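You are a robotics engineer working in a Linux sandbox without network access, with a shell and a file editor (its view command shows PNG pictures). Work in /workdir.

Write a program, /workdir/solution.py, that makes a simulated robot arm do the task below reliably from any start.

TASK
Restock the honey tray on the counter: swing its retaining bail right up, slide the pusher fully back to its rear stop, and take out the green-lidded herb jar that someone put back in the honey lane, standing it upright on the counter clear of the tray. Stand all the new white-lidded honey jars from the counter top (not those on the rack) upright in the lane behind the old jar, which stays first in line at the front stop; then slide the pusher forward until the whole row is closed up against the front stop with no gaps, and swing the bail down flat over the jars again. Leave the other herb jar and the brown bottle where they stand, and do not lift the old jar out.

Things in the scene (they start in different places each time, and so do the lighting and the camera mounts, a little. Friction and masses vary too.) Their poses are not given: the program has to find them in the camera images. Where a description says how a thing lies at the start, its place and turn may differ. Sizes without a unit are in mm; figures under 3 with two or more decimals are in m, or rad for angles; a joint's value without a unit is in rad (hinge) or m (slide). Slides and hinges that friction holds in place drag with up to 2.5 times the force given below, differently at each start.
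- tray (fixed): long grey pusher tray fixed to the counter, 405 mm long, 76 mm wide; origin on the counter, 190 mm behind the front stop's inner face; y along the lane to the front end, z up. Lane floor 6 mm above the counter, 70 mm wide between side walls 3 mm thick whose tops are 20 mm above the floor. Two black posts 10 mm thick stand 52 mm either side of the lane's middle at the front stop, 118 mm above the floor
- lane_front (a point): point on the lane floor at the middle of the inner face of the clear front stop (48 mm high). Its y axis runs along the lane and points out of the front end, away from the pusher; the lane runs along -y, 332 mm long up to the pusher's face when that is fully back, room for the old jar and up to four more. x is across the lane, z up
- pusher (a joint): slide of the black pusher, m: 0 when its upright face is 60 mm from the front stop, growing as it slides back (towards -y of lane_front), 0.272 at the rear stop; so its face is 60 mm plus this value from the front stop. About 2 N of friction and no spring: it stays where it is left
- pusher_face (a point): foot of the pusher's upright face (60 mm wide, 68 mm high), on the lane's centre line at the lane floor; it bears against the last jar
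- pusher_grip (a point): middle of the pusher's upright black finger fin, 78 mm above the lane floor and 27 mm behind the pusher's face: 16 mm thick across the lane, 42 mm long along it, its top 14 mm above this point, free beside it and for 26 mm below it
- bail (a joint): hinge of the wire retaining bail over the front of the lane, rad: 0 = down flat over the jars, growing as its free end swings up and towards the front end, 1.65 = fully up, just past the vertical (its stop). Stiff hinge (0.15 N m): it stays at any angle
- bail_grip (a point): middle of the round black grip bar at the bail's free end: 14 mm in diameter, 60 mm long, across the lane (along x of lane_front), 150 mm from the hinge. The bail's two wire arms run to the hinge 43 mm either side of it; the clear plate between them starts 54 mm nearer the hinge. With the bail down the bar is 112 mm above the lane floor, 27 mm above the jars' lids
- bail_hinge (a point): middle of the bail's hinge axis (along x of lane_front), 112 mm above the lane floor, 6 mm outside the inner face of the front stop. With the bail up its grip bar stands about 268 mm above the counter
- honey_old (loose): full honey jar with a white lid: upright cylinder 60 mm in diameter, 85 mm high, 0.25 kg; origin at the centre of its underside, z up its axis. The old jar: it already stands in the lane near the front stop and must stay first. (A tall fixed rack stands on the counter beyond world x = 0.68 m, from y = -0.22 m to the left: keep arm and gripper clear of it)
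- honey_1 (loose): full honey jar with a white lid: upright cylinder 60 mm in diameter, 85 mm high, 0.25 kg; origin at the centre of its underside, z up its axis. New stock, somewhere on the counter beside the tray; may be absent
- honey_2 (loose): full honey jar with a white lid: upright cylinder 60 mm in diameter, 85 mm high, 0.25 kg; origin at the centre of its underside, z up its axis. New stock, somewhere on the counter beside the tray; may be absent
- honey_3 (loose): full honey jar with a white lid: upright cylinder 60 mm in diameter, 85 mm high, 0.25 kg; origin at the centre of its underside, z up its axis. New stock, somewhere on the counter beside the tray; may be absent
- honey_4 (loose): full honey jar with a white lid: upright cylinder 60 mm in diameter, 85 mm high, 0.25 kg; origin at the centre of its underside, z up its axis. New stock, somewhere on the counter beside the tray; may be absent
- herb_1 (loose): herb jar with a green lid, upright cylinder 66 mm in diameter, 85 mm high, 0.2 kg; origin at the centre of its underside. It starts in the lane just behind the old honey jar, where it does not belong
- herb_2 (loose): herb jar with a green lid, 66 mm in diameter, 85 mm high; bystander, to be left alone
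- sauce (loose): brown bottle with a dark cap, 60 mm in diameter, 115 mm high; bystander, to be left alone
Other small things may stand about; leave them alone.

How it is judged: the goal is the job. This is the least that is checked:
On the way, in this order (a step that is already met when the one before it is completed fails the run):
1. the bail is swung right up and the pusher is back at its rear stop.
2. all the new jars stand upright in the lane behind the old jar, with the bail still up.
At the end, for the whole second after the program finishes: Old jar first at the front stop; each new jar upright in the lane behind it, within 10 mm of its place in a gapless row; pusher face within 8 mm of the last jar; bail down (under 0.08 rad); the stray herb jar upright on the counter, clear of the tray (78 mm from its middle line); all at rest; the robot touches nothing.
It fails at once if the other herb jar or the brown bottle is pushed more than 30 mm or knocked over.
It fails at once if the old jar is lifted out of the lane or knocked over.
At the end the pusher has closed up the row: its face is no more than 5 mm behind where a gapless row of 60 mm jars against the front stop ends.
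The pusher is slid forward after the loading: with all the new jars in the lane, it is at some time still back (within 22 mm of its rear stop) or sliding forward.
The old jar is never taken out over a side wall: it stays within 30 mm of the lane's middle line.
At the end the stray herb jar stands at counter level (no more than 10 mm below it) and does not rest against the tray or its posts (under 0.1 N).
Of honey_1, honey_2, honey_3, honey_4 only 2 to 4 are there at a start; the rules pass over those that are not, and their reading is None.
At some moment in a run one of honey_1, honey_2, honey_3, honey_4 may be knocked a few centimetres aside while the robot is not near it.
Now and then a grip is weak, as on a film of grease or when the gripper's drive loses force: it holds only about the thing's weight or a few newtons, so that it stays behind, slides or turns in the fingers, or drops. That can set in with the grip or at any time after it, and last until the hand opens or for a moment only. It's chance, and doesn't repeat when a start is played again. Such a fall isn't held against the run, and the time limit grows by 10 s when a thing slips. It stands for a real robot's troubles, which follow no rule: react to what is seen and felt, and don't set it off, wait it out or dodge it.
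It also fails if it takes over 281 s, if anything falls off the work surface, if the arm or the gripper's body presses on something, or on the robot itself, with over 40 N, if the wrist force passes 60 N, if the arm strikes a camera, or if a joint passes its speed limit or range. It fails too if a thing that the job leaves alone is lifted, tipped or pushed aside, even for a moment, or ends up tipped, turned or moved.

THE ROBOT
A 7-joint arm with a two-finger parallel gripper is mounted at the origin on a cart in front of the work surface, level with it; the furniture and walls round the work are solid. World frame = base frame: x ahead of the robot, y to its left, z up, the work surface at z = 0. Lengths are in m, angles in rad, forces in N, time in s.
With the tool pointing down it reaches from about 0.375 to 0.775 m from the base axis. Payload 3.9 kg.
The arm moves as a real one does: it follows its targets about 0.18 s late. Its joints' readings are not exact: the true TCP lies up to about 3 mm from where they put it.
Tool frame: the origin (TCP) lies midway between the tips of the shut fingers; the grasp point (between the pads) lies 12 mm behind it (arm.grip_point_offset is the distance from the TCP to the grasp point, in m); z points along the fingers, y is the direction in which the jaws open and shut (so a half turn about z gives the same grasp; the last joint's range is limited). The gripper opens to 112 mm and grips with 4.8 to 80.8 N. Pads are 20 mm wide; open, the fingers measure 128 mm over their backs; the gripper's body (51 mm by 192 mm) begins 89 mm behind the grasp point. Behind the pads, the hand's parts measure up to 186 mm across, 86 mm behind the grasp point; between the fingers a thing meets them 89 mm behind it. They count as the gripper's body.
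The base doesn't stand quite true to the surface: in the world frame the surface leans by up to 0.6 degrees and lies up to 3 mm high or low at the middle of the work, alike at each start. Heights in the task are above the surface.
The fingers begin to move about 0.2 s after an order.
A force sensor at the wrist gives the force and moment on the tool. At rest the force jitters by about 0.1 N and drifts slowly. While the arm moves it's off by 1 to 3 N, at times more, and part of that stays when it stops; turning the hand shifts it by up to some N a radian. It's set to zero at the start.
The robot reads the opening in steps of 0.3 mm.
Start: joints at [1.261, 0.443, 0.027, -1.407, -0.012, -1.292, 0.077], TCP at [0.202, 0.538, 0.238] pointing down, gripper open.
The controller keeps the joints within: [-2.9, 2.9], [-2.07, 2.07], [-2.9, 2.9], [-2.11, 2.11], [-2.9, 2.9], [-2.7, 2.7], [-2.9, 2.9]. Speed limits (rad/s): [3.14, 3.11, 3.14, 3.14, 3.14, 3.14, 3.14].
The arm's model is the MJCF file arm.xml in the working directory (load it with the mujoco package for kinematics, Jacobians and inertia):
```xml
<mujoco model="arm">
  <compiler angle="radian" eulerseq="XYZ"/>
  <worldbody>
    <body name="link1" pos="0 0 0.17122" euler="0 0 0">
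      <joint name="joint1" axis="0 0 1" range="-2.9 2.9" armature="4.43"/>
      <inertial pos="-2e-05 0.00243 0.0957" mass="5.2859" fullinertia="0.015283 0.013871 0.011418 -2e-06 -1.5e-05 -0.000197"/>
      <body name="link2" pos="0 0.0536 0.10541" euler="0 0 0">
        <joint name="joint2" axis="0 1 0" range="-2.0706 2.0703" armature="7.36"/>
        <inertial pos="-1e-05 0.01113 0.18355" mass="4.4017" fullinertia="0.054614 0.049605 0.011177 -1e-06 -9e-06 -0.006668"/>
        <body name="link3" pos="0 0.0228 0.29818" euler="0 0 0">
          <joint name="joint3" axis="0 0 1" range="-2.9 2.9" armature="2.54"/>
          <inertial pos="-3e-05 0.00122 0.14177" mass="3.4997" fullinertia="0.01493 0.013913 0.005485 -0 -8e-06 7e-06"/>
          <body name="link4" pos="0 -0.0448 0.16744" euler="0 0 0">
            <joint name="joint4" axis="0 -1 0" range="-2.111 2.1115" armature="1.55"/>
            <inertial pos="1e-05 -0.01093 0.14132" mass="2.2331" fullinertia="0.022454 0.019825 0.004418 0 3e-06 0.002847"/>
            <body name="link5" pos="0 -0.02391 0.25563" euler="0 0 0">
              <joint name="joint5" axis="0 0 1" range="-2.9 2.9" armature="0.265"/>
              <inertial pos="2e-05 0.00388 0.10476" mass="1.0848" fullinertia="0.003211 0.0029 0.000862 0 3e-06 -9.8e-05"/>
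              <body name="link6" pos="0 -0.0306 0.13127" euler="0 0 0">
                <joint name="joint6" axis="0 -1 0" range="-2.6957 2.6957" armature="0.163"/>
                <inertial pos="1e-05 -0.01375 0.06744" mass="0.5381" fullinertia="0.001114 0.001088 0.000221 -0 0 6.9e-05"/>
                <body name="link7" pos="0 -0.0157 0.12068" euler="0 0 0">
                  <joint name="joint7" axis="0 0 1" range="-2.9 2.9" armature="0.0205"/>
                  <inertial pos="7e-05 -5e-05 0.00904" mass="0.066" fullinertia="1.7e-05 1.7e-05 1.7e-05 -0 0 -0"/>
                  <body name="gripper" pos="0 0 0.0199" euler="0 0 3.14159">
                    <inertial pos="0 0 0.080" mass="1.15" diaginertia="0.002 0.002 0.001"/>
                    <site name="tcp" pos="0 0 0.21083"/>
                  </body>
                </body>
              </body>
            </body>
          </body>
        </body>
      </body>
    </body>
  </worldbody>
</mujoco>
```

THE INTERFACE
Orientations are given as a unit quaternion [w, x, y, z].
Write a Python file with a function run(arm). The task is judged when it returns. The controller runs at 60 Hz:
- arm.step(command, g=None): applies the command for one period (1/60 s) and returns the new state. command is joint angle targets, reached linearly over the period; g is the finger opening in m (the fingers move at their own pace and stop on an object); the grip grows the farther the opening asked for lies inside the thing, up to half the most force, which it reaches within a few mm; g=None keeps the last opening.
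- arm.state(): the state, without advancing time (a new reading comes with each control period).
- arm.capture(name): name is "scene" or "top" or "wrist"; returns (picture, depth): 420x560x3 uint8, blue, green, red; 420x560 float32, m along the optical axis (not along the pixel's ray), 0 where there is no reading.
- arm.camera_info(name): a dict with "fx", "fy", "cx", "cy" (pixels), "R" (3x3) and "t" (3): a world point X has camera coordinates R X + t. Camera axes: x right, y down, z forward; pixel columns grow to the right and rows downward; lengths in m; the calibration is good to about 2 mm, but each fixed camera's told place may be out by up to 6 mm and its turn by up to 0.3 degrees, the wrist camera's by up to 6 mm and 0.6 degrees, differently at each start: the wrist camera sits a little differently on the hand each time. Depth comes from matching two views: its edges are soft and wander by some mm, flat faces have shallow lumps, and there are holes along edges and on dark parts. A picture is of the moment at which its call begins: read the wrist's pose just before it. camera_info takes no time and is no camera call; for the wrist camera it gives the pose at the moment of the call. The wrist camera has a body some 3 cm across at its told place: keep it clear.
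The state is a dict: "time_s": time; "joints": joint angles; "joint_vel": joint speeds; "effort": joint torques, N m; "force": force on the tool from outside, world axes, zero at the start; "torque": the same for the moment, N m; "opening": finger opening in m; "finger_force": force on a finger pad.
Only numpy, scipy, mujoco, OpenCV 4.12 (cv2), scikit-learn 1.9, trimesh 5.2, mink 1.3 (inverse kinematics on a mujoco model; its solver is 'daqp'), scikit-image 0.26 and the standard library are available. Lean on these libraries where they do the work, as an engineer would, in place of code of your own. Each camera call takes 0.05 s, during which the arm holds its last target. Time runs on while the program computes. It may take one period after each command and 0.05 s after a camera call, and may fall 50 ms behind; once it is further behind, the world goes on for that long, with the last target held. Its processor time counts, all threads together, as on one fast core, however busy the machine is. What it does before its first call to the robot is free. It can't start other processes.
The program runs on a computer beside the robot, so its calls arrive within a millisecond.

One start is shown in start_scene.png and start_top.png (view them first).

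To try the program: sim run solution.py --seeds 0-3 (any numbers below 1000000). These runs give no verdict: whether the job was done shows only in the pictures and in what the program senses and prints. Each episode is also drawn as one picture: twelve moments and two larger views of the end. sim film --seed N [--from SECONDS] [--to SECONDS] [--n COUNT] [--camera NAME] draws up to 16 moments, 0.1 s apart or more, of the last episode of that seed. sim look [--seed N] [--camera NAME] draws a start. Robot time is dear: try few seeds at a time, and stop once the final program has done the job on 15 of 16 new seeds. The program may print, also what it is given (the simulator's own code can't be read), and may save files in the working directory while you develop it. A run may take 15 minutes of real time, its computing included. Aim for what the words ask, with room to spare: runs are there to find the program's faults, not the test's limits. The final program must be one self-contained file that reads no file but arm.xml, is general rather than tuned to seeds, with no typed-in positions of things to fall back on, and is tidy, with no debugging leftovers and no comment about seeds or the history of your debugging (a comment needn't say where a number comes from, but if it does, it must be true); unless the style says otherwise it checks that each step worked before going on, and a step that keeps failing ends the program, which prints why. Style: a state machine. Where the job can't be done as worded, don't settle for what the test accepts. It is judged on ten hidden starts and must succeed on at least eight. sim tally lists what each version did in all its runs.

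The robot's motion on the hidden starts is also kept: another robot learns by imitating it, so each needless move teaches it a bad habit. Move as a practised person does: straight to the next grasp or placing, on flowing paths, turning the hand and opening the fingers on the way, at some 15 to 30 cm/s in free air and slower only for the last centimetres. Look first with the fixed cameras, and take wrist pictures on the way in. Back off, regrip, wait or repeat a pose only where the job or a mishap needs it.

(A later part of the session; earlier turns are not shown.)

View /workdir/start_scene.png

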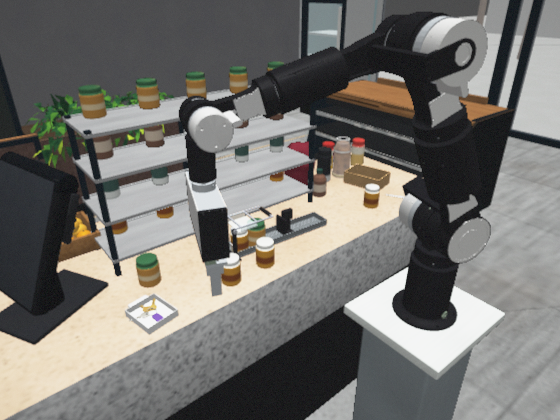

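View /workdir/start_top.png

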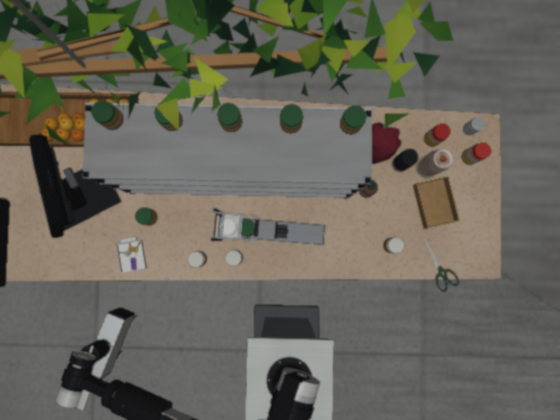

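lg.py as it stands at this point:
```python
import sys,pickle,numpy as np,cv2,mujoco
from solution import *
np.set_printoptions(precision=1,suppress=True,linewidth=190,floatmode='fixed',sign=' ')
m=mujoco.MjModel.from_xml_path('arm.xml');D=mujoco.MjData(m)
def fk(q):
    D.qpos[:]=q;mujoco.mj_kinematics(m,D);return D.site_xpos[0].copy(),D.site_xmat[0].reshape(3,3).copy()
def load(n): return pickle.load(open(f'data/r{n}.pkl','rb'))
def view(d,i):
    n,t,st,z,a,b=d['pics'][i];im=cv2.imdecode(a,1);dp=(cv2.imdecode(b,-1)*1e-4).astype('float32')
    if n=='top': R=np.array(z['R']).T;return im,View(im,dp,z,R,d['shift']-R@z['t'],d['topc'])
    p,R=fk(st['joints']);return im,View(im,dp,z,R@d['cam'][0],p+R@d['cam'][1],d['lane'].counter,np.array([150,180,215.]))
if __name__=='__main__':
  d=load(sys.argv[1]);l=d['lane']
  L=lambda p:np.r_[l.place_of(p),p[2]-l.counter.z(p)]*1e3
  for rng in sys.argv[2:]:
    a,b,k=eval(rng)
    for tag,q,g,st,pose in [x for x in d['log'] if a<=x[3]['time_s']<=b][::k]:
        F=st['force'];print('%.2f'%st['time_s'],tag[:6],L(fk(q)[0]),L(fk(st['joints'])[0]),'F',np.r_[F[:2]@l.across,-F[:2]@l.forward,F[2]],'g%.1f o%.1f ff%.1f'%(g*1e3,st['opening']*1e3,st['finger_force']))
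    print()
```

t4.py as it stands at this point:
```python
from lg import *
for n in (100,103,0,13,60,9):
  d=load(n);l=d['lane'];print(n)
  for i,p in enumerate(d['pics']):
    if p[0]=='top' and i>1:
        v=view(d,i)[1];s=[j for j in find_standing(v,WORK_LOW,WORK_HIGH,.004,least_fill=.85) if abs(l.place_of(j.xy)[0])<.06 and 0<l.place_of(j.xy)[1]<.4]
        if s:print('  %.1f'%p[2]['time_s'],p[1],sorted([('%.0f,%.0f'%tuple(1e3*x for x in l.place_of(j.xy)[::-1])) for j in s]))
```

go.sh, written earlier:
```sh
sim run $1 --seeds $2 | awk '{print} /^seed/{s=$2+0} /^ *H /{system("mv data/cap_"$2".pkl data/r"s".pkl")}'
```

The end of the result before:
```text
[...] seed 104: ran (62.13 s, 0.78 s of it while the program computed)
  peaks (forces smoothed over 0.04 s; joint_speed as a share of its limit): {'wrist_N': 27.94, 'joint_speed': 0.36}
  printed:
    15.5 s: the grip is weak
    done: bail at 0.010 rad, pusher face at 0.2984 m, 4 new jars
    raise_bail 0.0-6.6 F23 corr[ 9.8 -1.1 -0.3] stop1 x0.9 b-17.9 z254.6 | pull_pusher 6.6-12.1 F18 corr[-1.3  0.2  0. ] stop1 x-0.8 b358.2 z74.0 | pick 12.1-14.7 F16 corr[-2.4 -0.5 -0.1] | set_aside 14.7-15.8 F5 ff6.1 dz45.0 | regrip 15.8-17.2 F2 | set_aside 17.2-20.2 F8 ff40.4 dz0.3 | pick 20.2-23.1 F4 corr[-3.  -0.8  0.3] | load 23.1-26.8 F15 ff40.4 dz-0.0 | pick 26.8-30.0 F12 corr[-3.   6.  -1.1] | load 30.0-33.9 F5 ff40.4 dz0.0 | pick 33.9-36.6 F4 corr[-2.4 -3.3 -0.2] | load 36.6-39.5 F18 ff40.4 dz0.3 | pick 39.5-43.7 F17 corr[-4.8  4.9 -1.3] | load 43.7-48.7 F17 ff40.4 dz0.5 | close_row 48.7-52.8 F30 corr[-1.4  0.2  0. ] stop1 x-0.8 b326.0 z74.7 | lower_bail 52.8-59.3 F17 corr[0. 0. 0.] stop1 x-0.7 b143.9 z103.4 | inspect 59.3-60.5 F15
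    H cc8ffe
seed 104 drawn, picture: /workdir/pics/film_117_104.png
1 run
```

```bash
cd /workdir && sim run solution.py --seeds 108-111
```

```text
seed 108: ran (54.27 s, 0.43 s of it while the program computed)
  peaks (forces smoothed over 0.04 s; joint_speed as a share of its limit): {'wrist_N': 36.28, 'joint_speed': 0.35}
  printed:
    done: bail at 0.009 rad, pusher face at 0.2385 m, 3 new jars
seed 109: ran (59.99 s, 0.49 s of it while the program computed)
  peaks (forces smoothed over 0.04 s; joint_speed as a share of its limit): {'wrist_N': 34.53, 'joint_speed': 0.39}
  printed:
    done: bail at 0.009 rad, pusher face at 0.2990 m, 4 new jars
seed 110: ran (58.7 s, 0.37 s of it while the program computed)
  peaks (forces smoothed over 0.04 s; joint_speed as a share of its limit): {'wrist_N': 24.94, 'joint_speed': 0.29}
  printed:
    done: bail at 0.009 rad, pusher face at 0.2989 m, 4 new jars
seed 111: ran (53.9 s, 0.17 s of it while the program computed)
  peaks (forces smoothed over 0.04 s; joint_speed as a share of its limit): {'wrist_N': 32.68, 'joint_speed': 0.34}
  printed:
    done: bail at 0.008 rad, pusher face at 0.2384 m, 3 new jars
seed 108 drawn, picture: /workdir/pics/film_121_108.png
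seed 109 drawn, picture: /workdir/pics/film_121_109.png
seed 110 drawn, picture: /workdir/pics/film_121_110.png
seed 111 drawn, picture: /workdir/pics/film_121_111.png
4 run
```

```bash
cd /workdir && sim run solution.py --seeds 112-115; cat > ends.py <<'EOF'
import cv2,glob,sys,os,numpy as np
o=[]
for s in eval(sys.argv[1]):
    f=max(glob.glob(f'pics/film_*_{s}.png'),key=os.path.getmtime);im=cv2.imread(f)[675:]
    a=np.hstack([cv2.resize(im[60:340,:600],None,fx=.6,fy=.6),im[150:318,690:1150]]);cv2.putText(a,str(s),(4,22),0,.8,(0,255,255),2);o.append(a)
cv2.imwrite('b.png',np.vstack([np.hstack(o[i:i+2]) for i in range(0,len(o),2)]))
EOF
python ends.py "range(108,116)"
```

View /workdir/b.png

```text
seed 112: ran (53.87 s, 0.37 s of it while the program computed)
  peaks (forces smoothed over 0.04 s; joint_speed as a share of its limit): {'wrist_N': 31.42, 'joint_speed': 0.46}
  printed:
    done: bail at 0.013 rad, pusher face at 0.2318 m, 3 new jars
seed 113: ran (54.15 s, 0.35 s of it while the program computed)
  peaks (forces smoothed over 0.04 s; joint_speed as a share of its limit): {'wrist_N': 27.74, 'joint_speed': 0.44}
  printed:
    22.5 s: the grip is weak
    done: bail at 0.007 rad, pusher face at 0.2384 m, 3 new jars
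seed 114: ran (53.59 s, 0.23 s of it while the program computed)
  peaks (forces smoothed over 0.04 s; joint_speed as a share of its limit): {'wrist_N': 33.27, 'joint_speed': 0.32}
  printed:
    done: bail at 0.012 rad, pusher face at 0.2379 m, 3 new jars
seed 115: ran (57.12 s, 0.18 s of it while the program computed)
  peaks (forces smoothed over 0.04 s; joint_speed as a share of its limit): {'wrist_N': 30.71, 'joint_speed': 0.51}
  printed:
    16.6 s: the grip is weak
    done: bail at 0.007 rad, pusher face at 0.2377 m, 3 new jars
seed 112 drawn, picture: /workdir/pics/film_125_112.png
seed 113 drawn, picture: /workdir/pics/film_125_113.png
seed 114 drawn, picture: /workdir/pics/film_125_114.png
seed 115 drawn, picture: /workdir/pics/film_125_115.png
4 run
```

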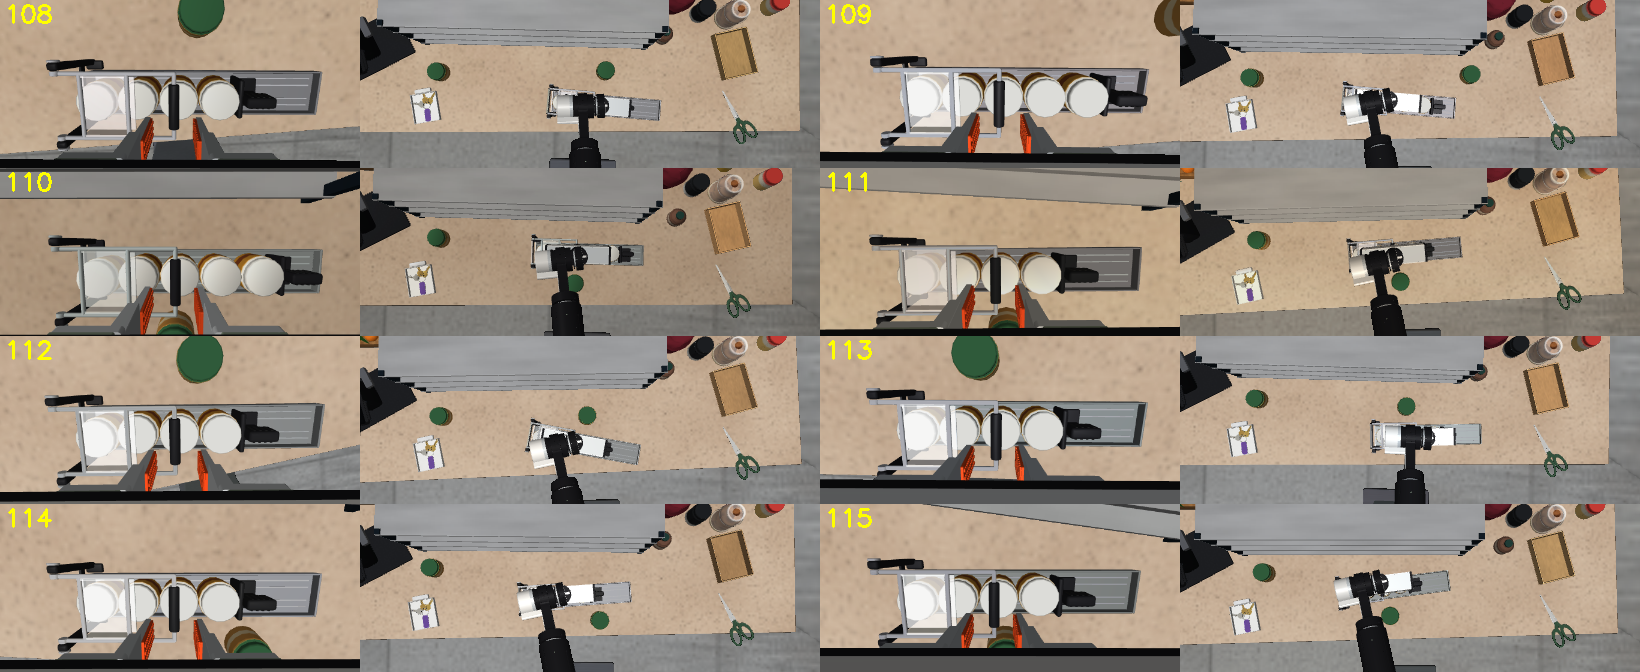

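```bash
cd /workdir && sim run solution.py --seeds 116-119 | grep -v drawn; sim run solution.py --seeds 120-123 | grep -v drawn; python ends.py "range(116,124)"
```

View /workdir/b.png

```text
seed 116: ran (58.37 s, 0.42 s of it while the program computed)
  peaks (forces smoothed over 0.04 s; joint_speed as a share of its limit): {'wrist_N': 30.8, 'joint_speed': 0.41}
  printed:
    done: bail at 0.009 rad, pusher face at 0.2978 m, 4 new jars
seed 117: ran (60.31 s, 0.42 s of it while the program computed)
  peaks (forces smoothed over 0.04 s; joint_speed as a share of its limit): {'wrist_N': 34.66, 'joint_speed': 0.41}
  printed:
    done: bail at 0.007 rad, pusher face at 0.2983 m, 4 new jars
seed 118: ran (79.67 s, 1.47 s of it while the program computed)
  peaks (forces smoothed over 0.04 s; joint_speed as a share of its limit): {'wrist_N': 20.31, 'joint_speed': 0.46}
  printed:
    15.3 s: the grip is weak
    39.5 s: the grip is weak
    66.6 s, load: bumped into something
    68.9 s, set_aside: the jar landed on something
    71.6 s, set_aside: the jar landed on something
    73.6 s, set_aside: the jar landed on something
    75.6 s, set_aside: the jar landed on something
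    77.6 s, set_aside: the jar landed on something
    stopped: no free spot on the counter that the hand can reach
seed 119: ran (51.52 s, 0.07 s of it while the program computed)
  peaks (forces smoothed over 0.04 s; joint_speed as a share of its limit): {'wrist_N': 30.88, 'joint_speed': 0.35}
  printed:
    done: bail at 0.013 rad, pusher face at 0.2326 m, 3 new jars
4 run
seed 120: ran (59.64 s, 0.28 s of it while the program computed)
  peaks (forces smoothed over 0.04 s; joint_speed as a share of its limit): {'wrist_N': 35.34, 'joint_speed': 0.31}
  printed:
    12.6 s, pull_pusher: the pusher stopped short
    done: bail at 0.013 rad, pusher face at 0.2943 m, 4 new jars
seed 121: ran (54.63 s, 0.44 s of it while the program computed)
  peaks (forces smoothed over 0.04 s; joint_speed as a share of its limit): {'wrist_N': 37.64, 'joint_speed': 0.27}
  printed:
    done: bail at 0.010 rad, pusher face at 0.2382 m, 3 new jars
seed 122: ran (52.0 s, 0.18 s of it while the program computed)
  peaks (forces smoothed over 0.04 s; joint_speed as a share of its limit): {'wrist_N': 40.33, 'joint_speed': 0.3}
  printed:
    done: bail at 0.014 rad, pusher face at 0.2383 m, 3 new jars
seed 123: ran (59.03 s, 0.45 s of it while the program computed)
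  peaks (forces smoothed over 0.04 s; joint_speed as a share of its limit): {'wrist_N': 27.05, 'joint_speed': 0.59}
  printed:
    done: bail at 0.008 rad, pusher face at 0.2992 m, 4 new jars
4 run
```

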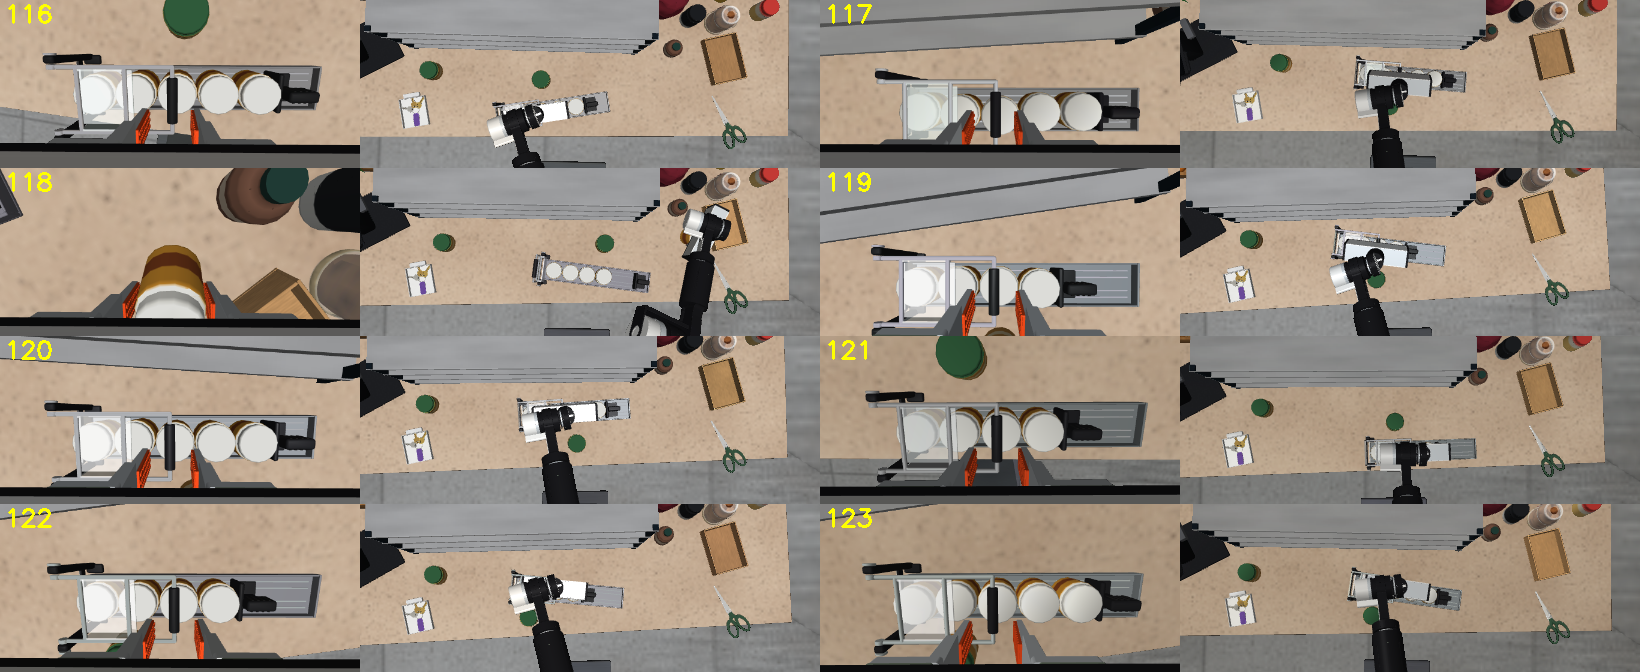

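```bash
cd /workdir && cp solution.py data/solution_15of16.py; sim film --seed 118 --from 38 --to 68 --n 16 --camera scene; sim film --seed 118 --from 38 --to 68 --n 16 --camera wrist; ls -t pics | head -3
```

```text
picture: /workdir/pics/part_9_118.png
picture: /workdir/pics/part_10_118.png
part_10_118.png
part_9_118.png
film_133_123.png
```

View /workdir/pics/part_9_118.png

View /workdir/pics/part_10_118.png

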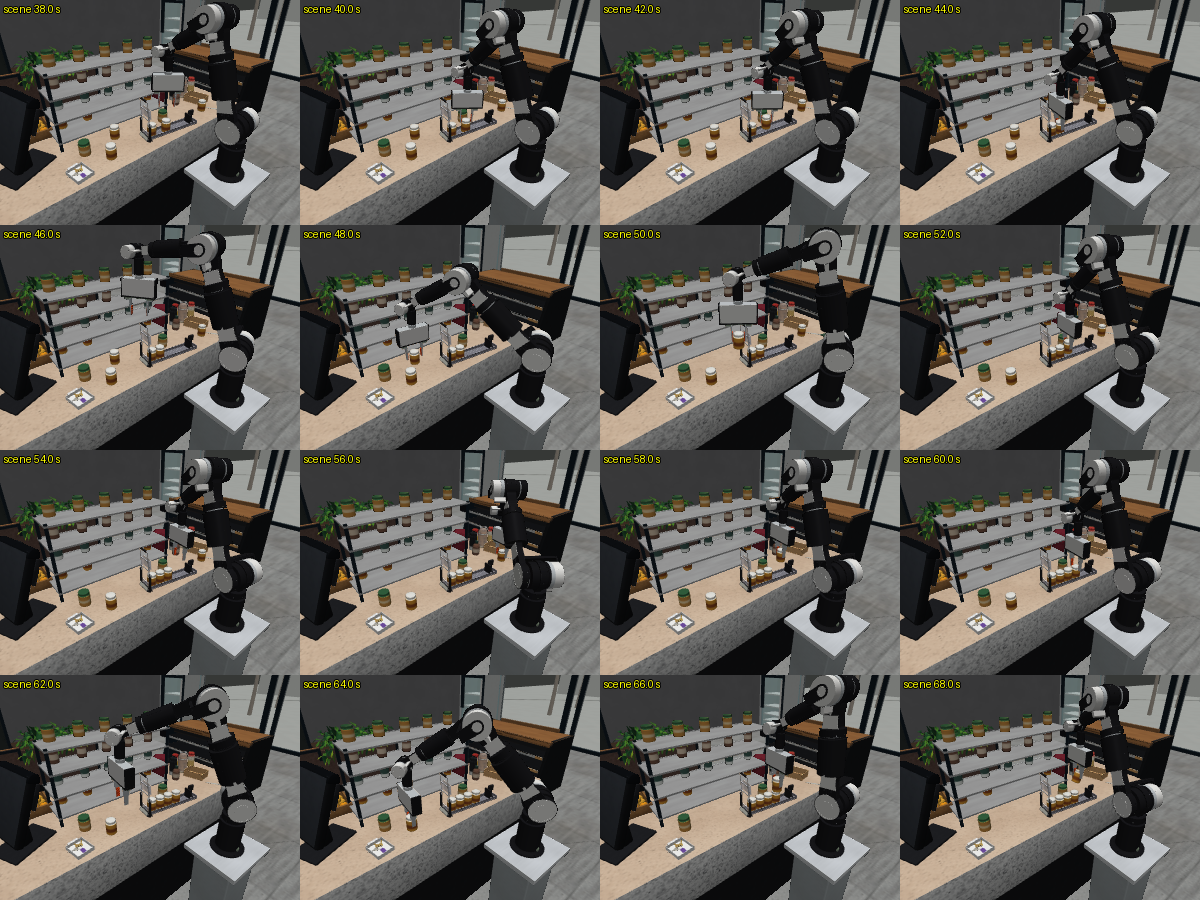

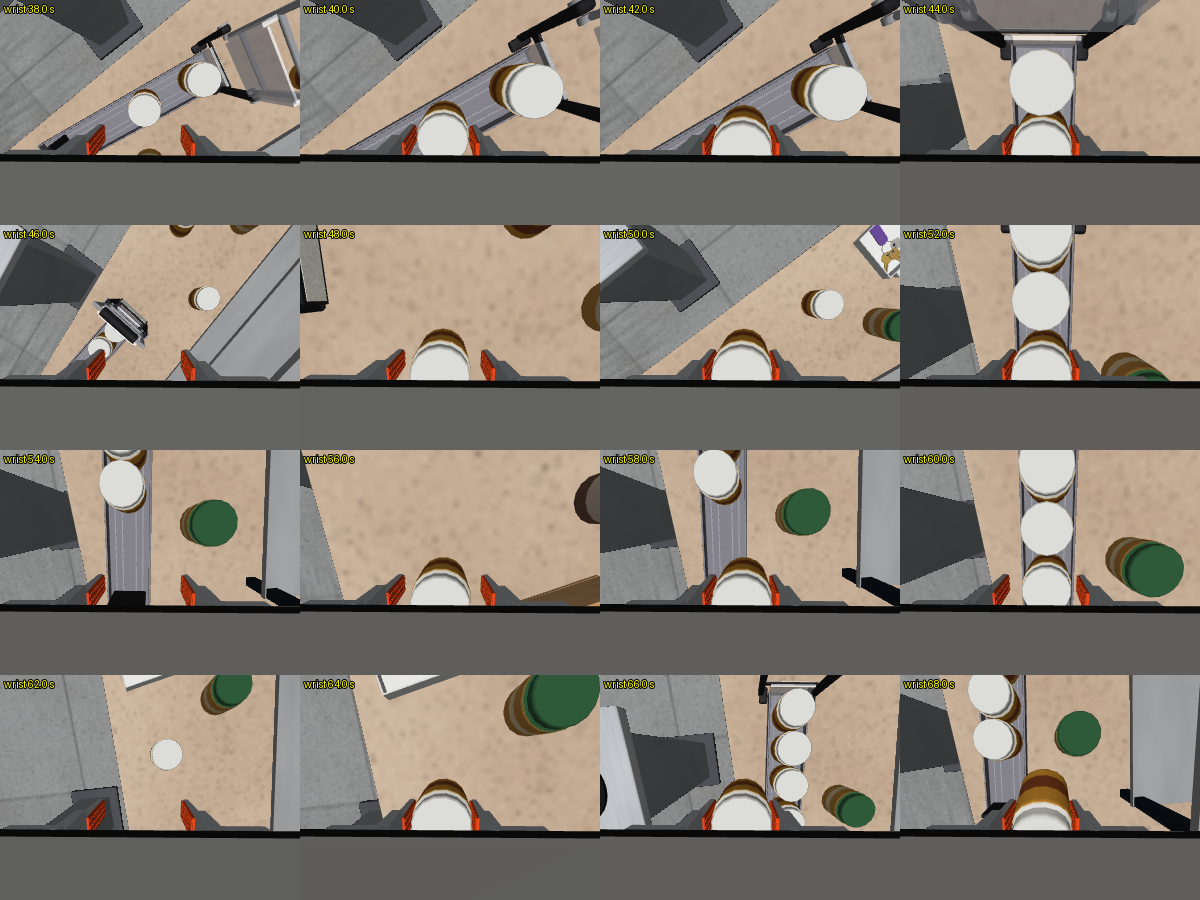

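```bash
cd /workdir && sim film --seed 118 --from 65.6 --to 67.1 --n 12 --camera wrist; sim film --seed 118 --from 65.6 --to 67.1 --n 6 --camera scene; sim film --seed 118 --from 21 --to 38 --n 16 --camera scene
```

View /workdir/pics/part_11_118.png

View /workdir/pics/part_12_118.png

View /workdir/pics/part_13_118.png

```text
picture: /workdir/pics/part_11_118.png
picture: /workdir/pics/part_12_118.png
picture: /workdir/pics/part_13_118.png
```

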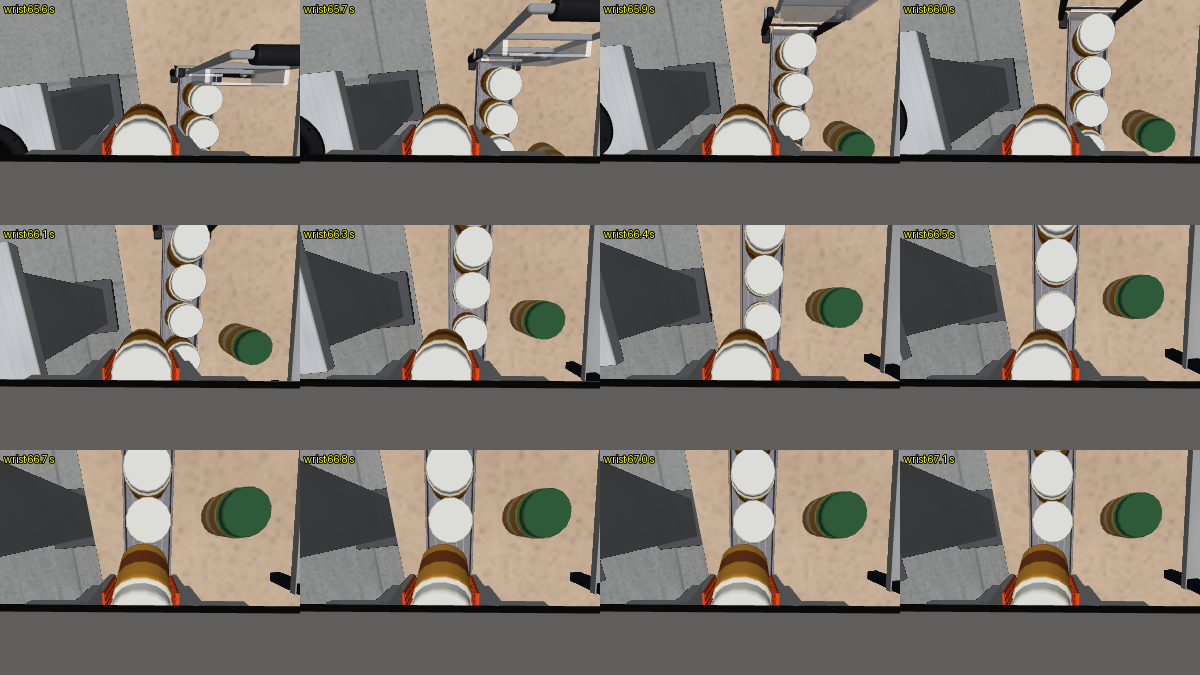

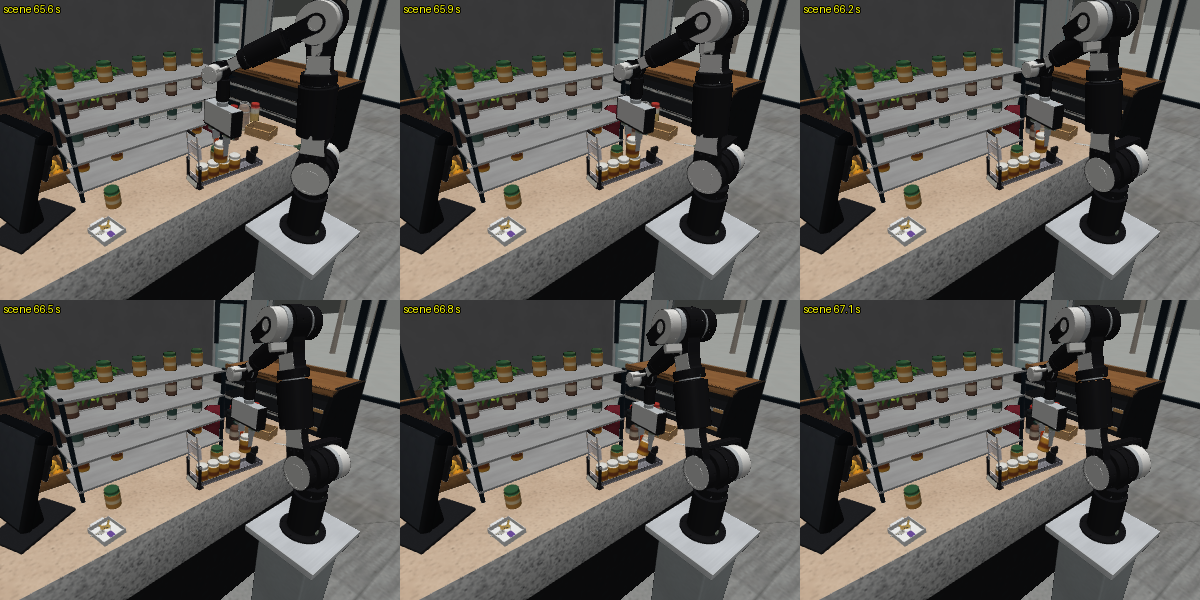

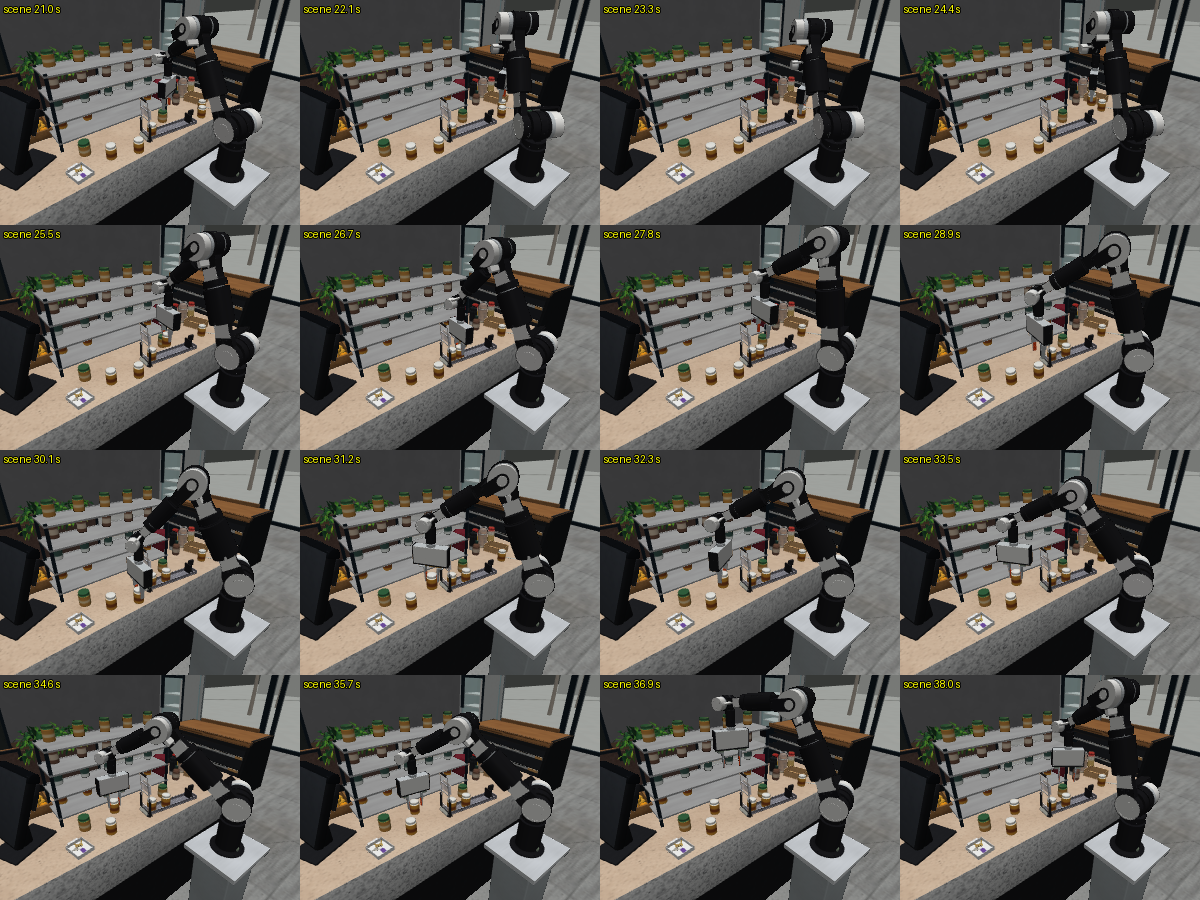

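```bash
cd /workdir && sh go.sh dev.py 118 | cut -c1-1500; cat > t4.py <<'EOF'
from lg import *
for n in (118,100,104,13,0):
  d=load(n);l=d['lane'];L=lambda p:np.r_[l.place_of(p),p[2]-l.counter.z(p)]*1e3
  idx=[i for i,x in enumerate(d['log']) if x[0]=='load'];last=[i for i in idx if i>idx[-1]-110]
  print(n)
  for i in last[::3]:
    tag,q,g,st,pose=d['log'][i];a=L(fk(st['joints'])[0]);c=L(fk(q)[0])
    if 85<a[2]<150 or 85<c[2]<150: print('  %.2f'%st['time_s'],'cmd',c,'true',a,'F%.0f'%np.linalg.norm(st['force']))
EOF
python t4.py
```

```text
seed 118: ran (80.25 s, 1.22 s of it while the program computed)
  peaks (forces smoothed over 0.04 s; joint_speed as a share of its limit): {'wrist_N': 28.25, 'joint_speed': 0.54}
  printed:
    56.5 s, load: bumped into something
    58.0 s: the jar has shifted in the fingers
    done: bail at 0.014 rad, pusher face at 0.2988 m, 4 new jars
    raise_bail 0.0-6.4 F18 corr[ 0.5  0.2 -1.7] stop1 x0.8 b-17.8 z254.4 | pull_pusher 6.4-12.0 F21 corr[ 0.7 -0.1  0. ] stop1 x0.8 b359.1 z74.4 | pick 12.0-14.6 F13 corr[-0.8 -0.1  0.6] | set_aside 14.6-17.7 F12 ff40.4 dz1.6 | pick 17.7-20.5 F12 corr[0.4 0.3 2.2] | load 20.5-24.2 F16 ff40.4 dz0.5 | pick 24.2-27.2 F14 corr[-3.7  1.2 -0.9] | set_aside 27.2-31.6 F12 ff40.4 dz0.4 | pick 31.6-33.9 F11 corr[1.1 3.5 0.4] | load 33.9-36.8 F18 ff40.4 dz0.3 | pick 36.8-39.3 F16 corr[-1.6 -1.   0.1] | load 39.3-42.5 F18 ff40.4 dz1.0 | pick 42.5-45.7 F16 corr[ 1.2 -0.9  2.6] | load 45.7-49.1 F19 ff40.4 dz1.1 | pick 49.1-53.0 F19 corr[-2.4 -0.  -2. ] | load 53.0-56.5 F20 ff40.4 | recover 56.5-57.1 F12 | set_aside 57.1-58.4 F4 ff40.4 dz38.5 | set_aside 58.4-60.2 F8 ff40.4 dz1.6 | pick 60.2-62.4 F7 corr[0.3 1.5 1.5] | load 62.4-66.4 F16 ff21.4 dz6.1 | close_row 66.4-70.5 F30 corr[ 0.1 -0.   0. ] stop1 x0.8 b326.5 z74.6 | lower_bail 70.5-77.3 F16 corr[0. 0. 0.] stop1 x-0.6 b144.2 z103.1 | inspect 77.3-78.5 F16
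    H e5b1e2
seed 118 drawn, picture: /workdir/pics/film_134_118.png
1 run
118
  65.22 cmd [   5.5  288.4  139.7] true [  18.9  267.6  185.1] F2
  65.28 cmd [   3.3  291.9  126.4] true [  15.7  273.5  173.4] F2
  65.33 cmd [   1.7  294.1  113.0] true [  12.7  278.9  161.0] F2
  65.42 cmd [   0.7  294.8  100.8] true [   7.7  287.2  135.6] F5
  65.47 cmd [   0.2  294.4   90.8] true [   5.3  289.6  125.0] F4
  65.53 cmd [   0.0  293.4   82.8] true [   4.3  291.0  115.9] F3
  65.58 cmd [ -0.0 292.2  76.6] true [   3.8  291.7  107.0] F3
  65.62 cmd [ -0.0 291.2  71.7] true [   3.3  291.7   98.4] F3
  65.67 cmd [ -0.0 290.4  67.8] true [   2.7  291.6   90.6] F2
100
  46.72 cmd [-19.0 287.2 142.4] true [-49.8 254.5 164.3] F3
  46.77 cmd [-11.8 291.7 132.5] true [-39.8 263.5 161.0] F1
  46.82 cmd [ -6.3 294.5 120.9] true [-30.7 271.5 155.9] F1
  46.87 cmd [ -2.7 295.4 108.4] true [-23.6 278.1 148.7] F1
  46.97 cmd [ -0.9 295.0  96.8] true [-11.4 286.7 129.8] F4
  47.02 cmd [ -0.2 294.0  87.1] true [ -8.1 288.8 121.2] F2
  47.07 cmd [ -0.0 292.8  79.1] true [ -5.3 289.8 113.0] F3
  47.12 cmd [ -0.0 291.7  72.6] true [ -1.8 290.2 105.4] F4
  47.17 cmd [ -0.0 290.9  67.3] true [   1.3  290.6   98.0] F3
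  47.22 cmd [ -0.0 290.1  62.9] true [   2.4  290.8   90.6] F3
104
  47.37 cmd [ -5.1 294.3 138.1] true [-21.4 269.1 179.1] F3
  47.42 cmd [ -2.8 295.9 124.4] true [-16.2 276.6 169.0] F3
  47.47 cmd [ -1.3 296.1 111.1] true [-11.7 282.5 157.6] F4
  47.57 cmd [ -0.5 295.4  99.0] true [ -2.2 289.7 134.5] F4
  47.62 cmd [ -0.1 294.3  88.9] true [ -0.7 291.1 124.2] F3
  47.67 cmd [ -0.0 293.1  80.6] true [   0.4  291.6  115.1] F2
  47.72 cmd [ -0.0 292.0  73.8] true [   1.5  291.8  106.3] F1
  47.77 cmd [ -0.0 291.0  68.3] true [   2.0  291.9   97.7] F2
  47.82 cmd [ -0.0 290.3  63.7] true [   2.0  291.9   89.6] F4
13
  45.05 cmd [-105.6  200.8  151.7] true [-131.0  156.7  149.9] F3
  45.45 cmd [-29.7 280.3 148.5] true [-63.4 244.3 161.9] F2
  45.50 cmd [-20.6 286.8 141.4] true [-53.3 253.9 160.9] F3
  45.55 cmd [-13.0 291.6 132.3] true [-43.1 262.9 158.4] F2
  45.60 cmd [ -7.2 294.4 121.3] true [-33.4 271.0 154.1] F3
  45.65 cmd [ -3.2 295.5 109.2] true [-25.9 278.1 147.7] F2
  45.75 cmd [ -1.1 295.2  97.6] true [-14.5 288.8 130.2] F4
  45.80 cmd [ -0.2 294.2  87.7] true [-11.0 291.2 121.9] F3
  45.85 cmd [ -0.0 293.0  79.6] true [ -7.7 292.4 113.9] F3
  45.90 cmd [ -0.0 291.9  73.0] true [ -3.7 292.6 106.1] F3
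  45.95 cmd [ -0.0 291.0  67.6] true [ -0.3 292.2  98.5] F2
  46.00 cmd [ -0.0 290.3  63.2] true [   1.0  291.6   90.9] F4
0
  43.79 cmd [-13.7 289.5 142.0] true [-41.8 256.2 168.4] F2
  43.84 cmd [ -8.1 293.6 130.4] true [-34.2 265.7 163.2] F3
  43.89 cmd [ -4.0 295.8 117.6] true [-26.3 273.9 156.3] F2
  43.99 cmd [ -1.6 296.1 104.9] true [-13.3 285.5 137.0] F4
  44.04 cmd [ -0.5 295.4  93.8] true [ -9.8 288.9 126.9] F4
  44.09 cmd [ -0.1 294.2  84.6] true [ -6.6 290.6 118.5] F3
  44.14 cmd [ -0.0 292.9  77.1] true [ -2.5 291.1 110.9] F2
  44.19 cmd [ -0.0 291.8  70.9] true [   0.4  290.8  102.9] F3
  44.24 cmd [ -0.0 290.9  65.9] true [   1.5  290.7   94.6] F3
  44.29 cmd [ -0.0 290.2  61.8] true [   1.7  290.6   86.9] F3
```

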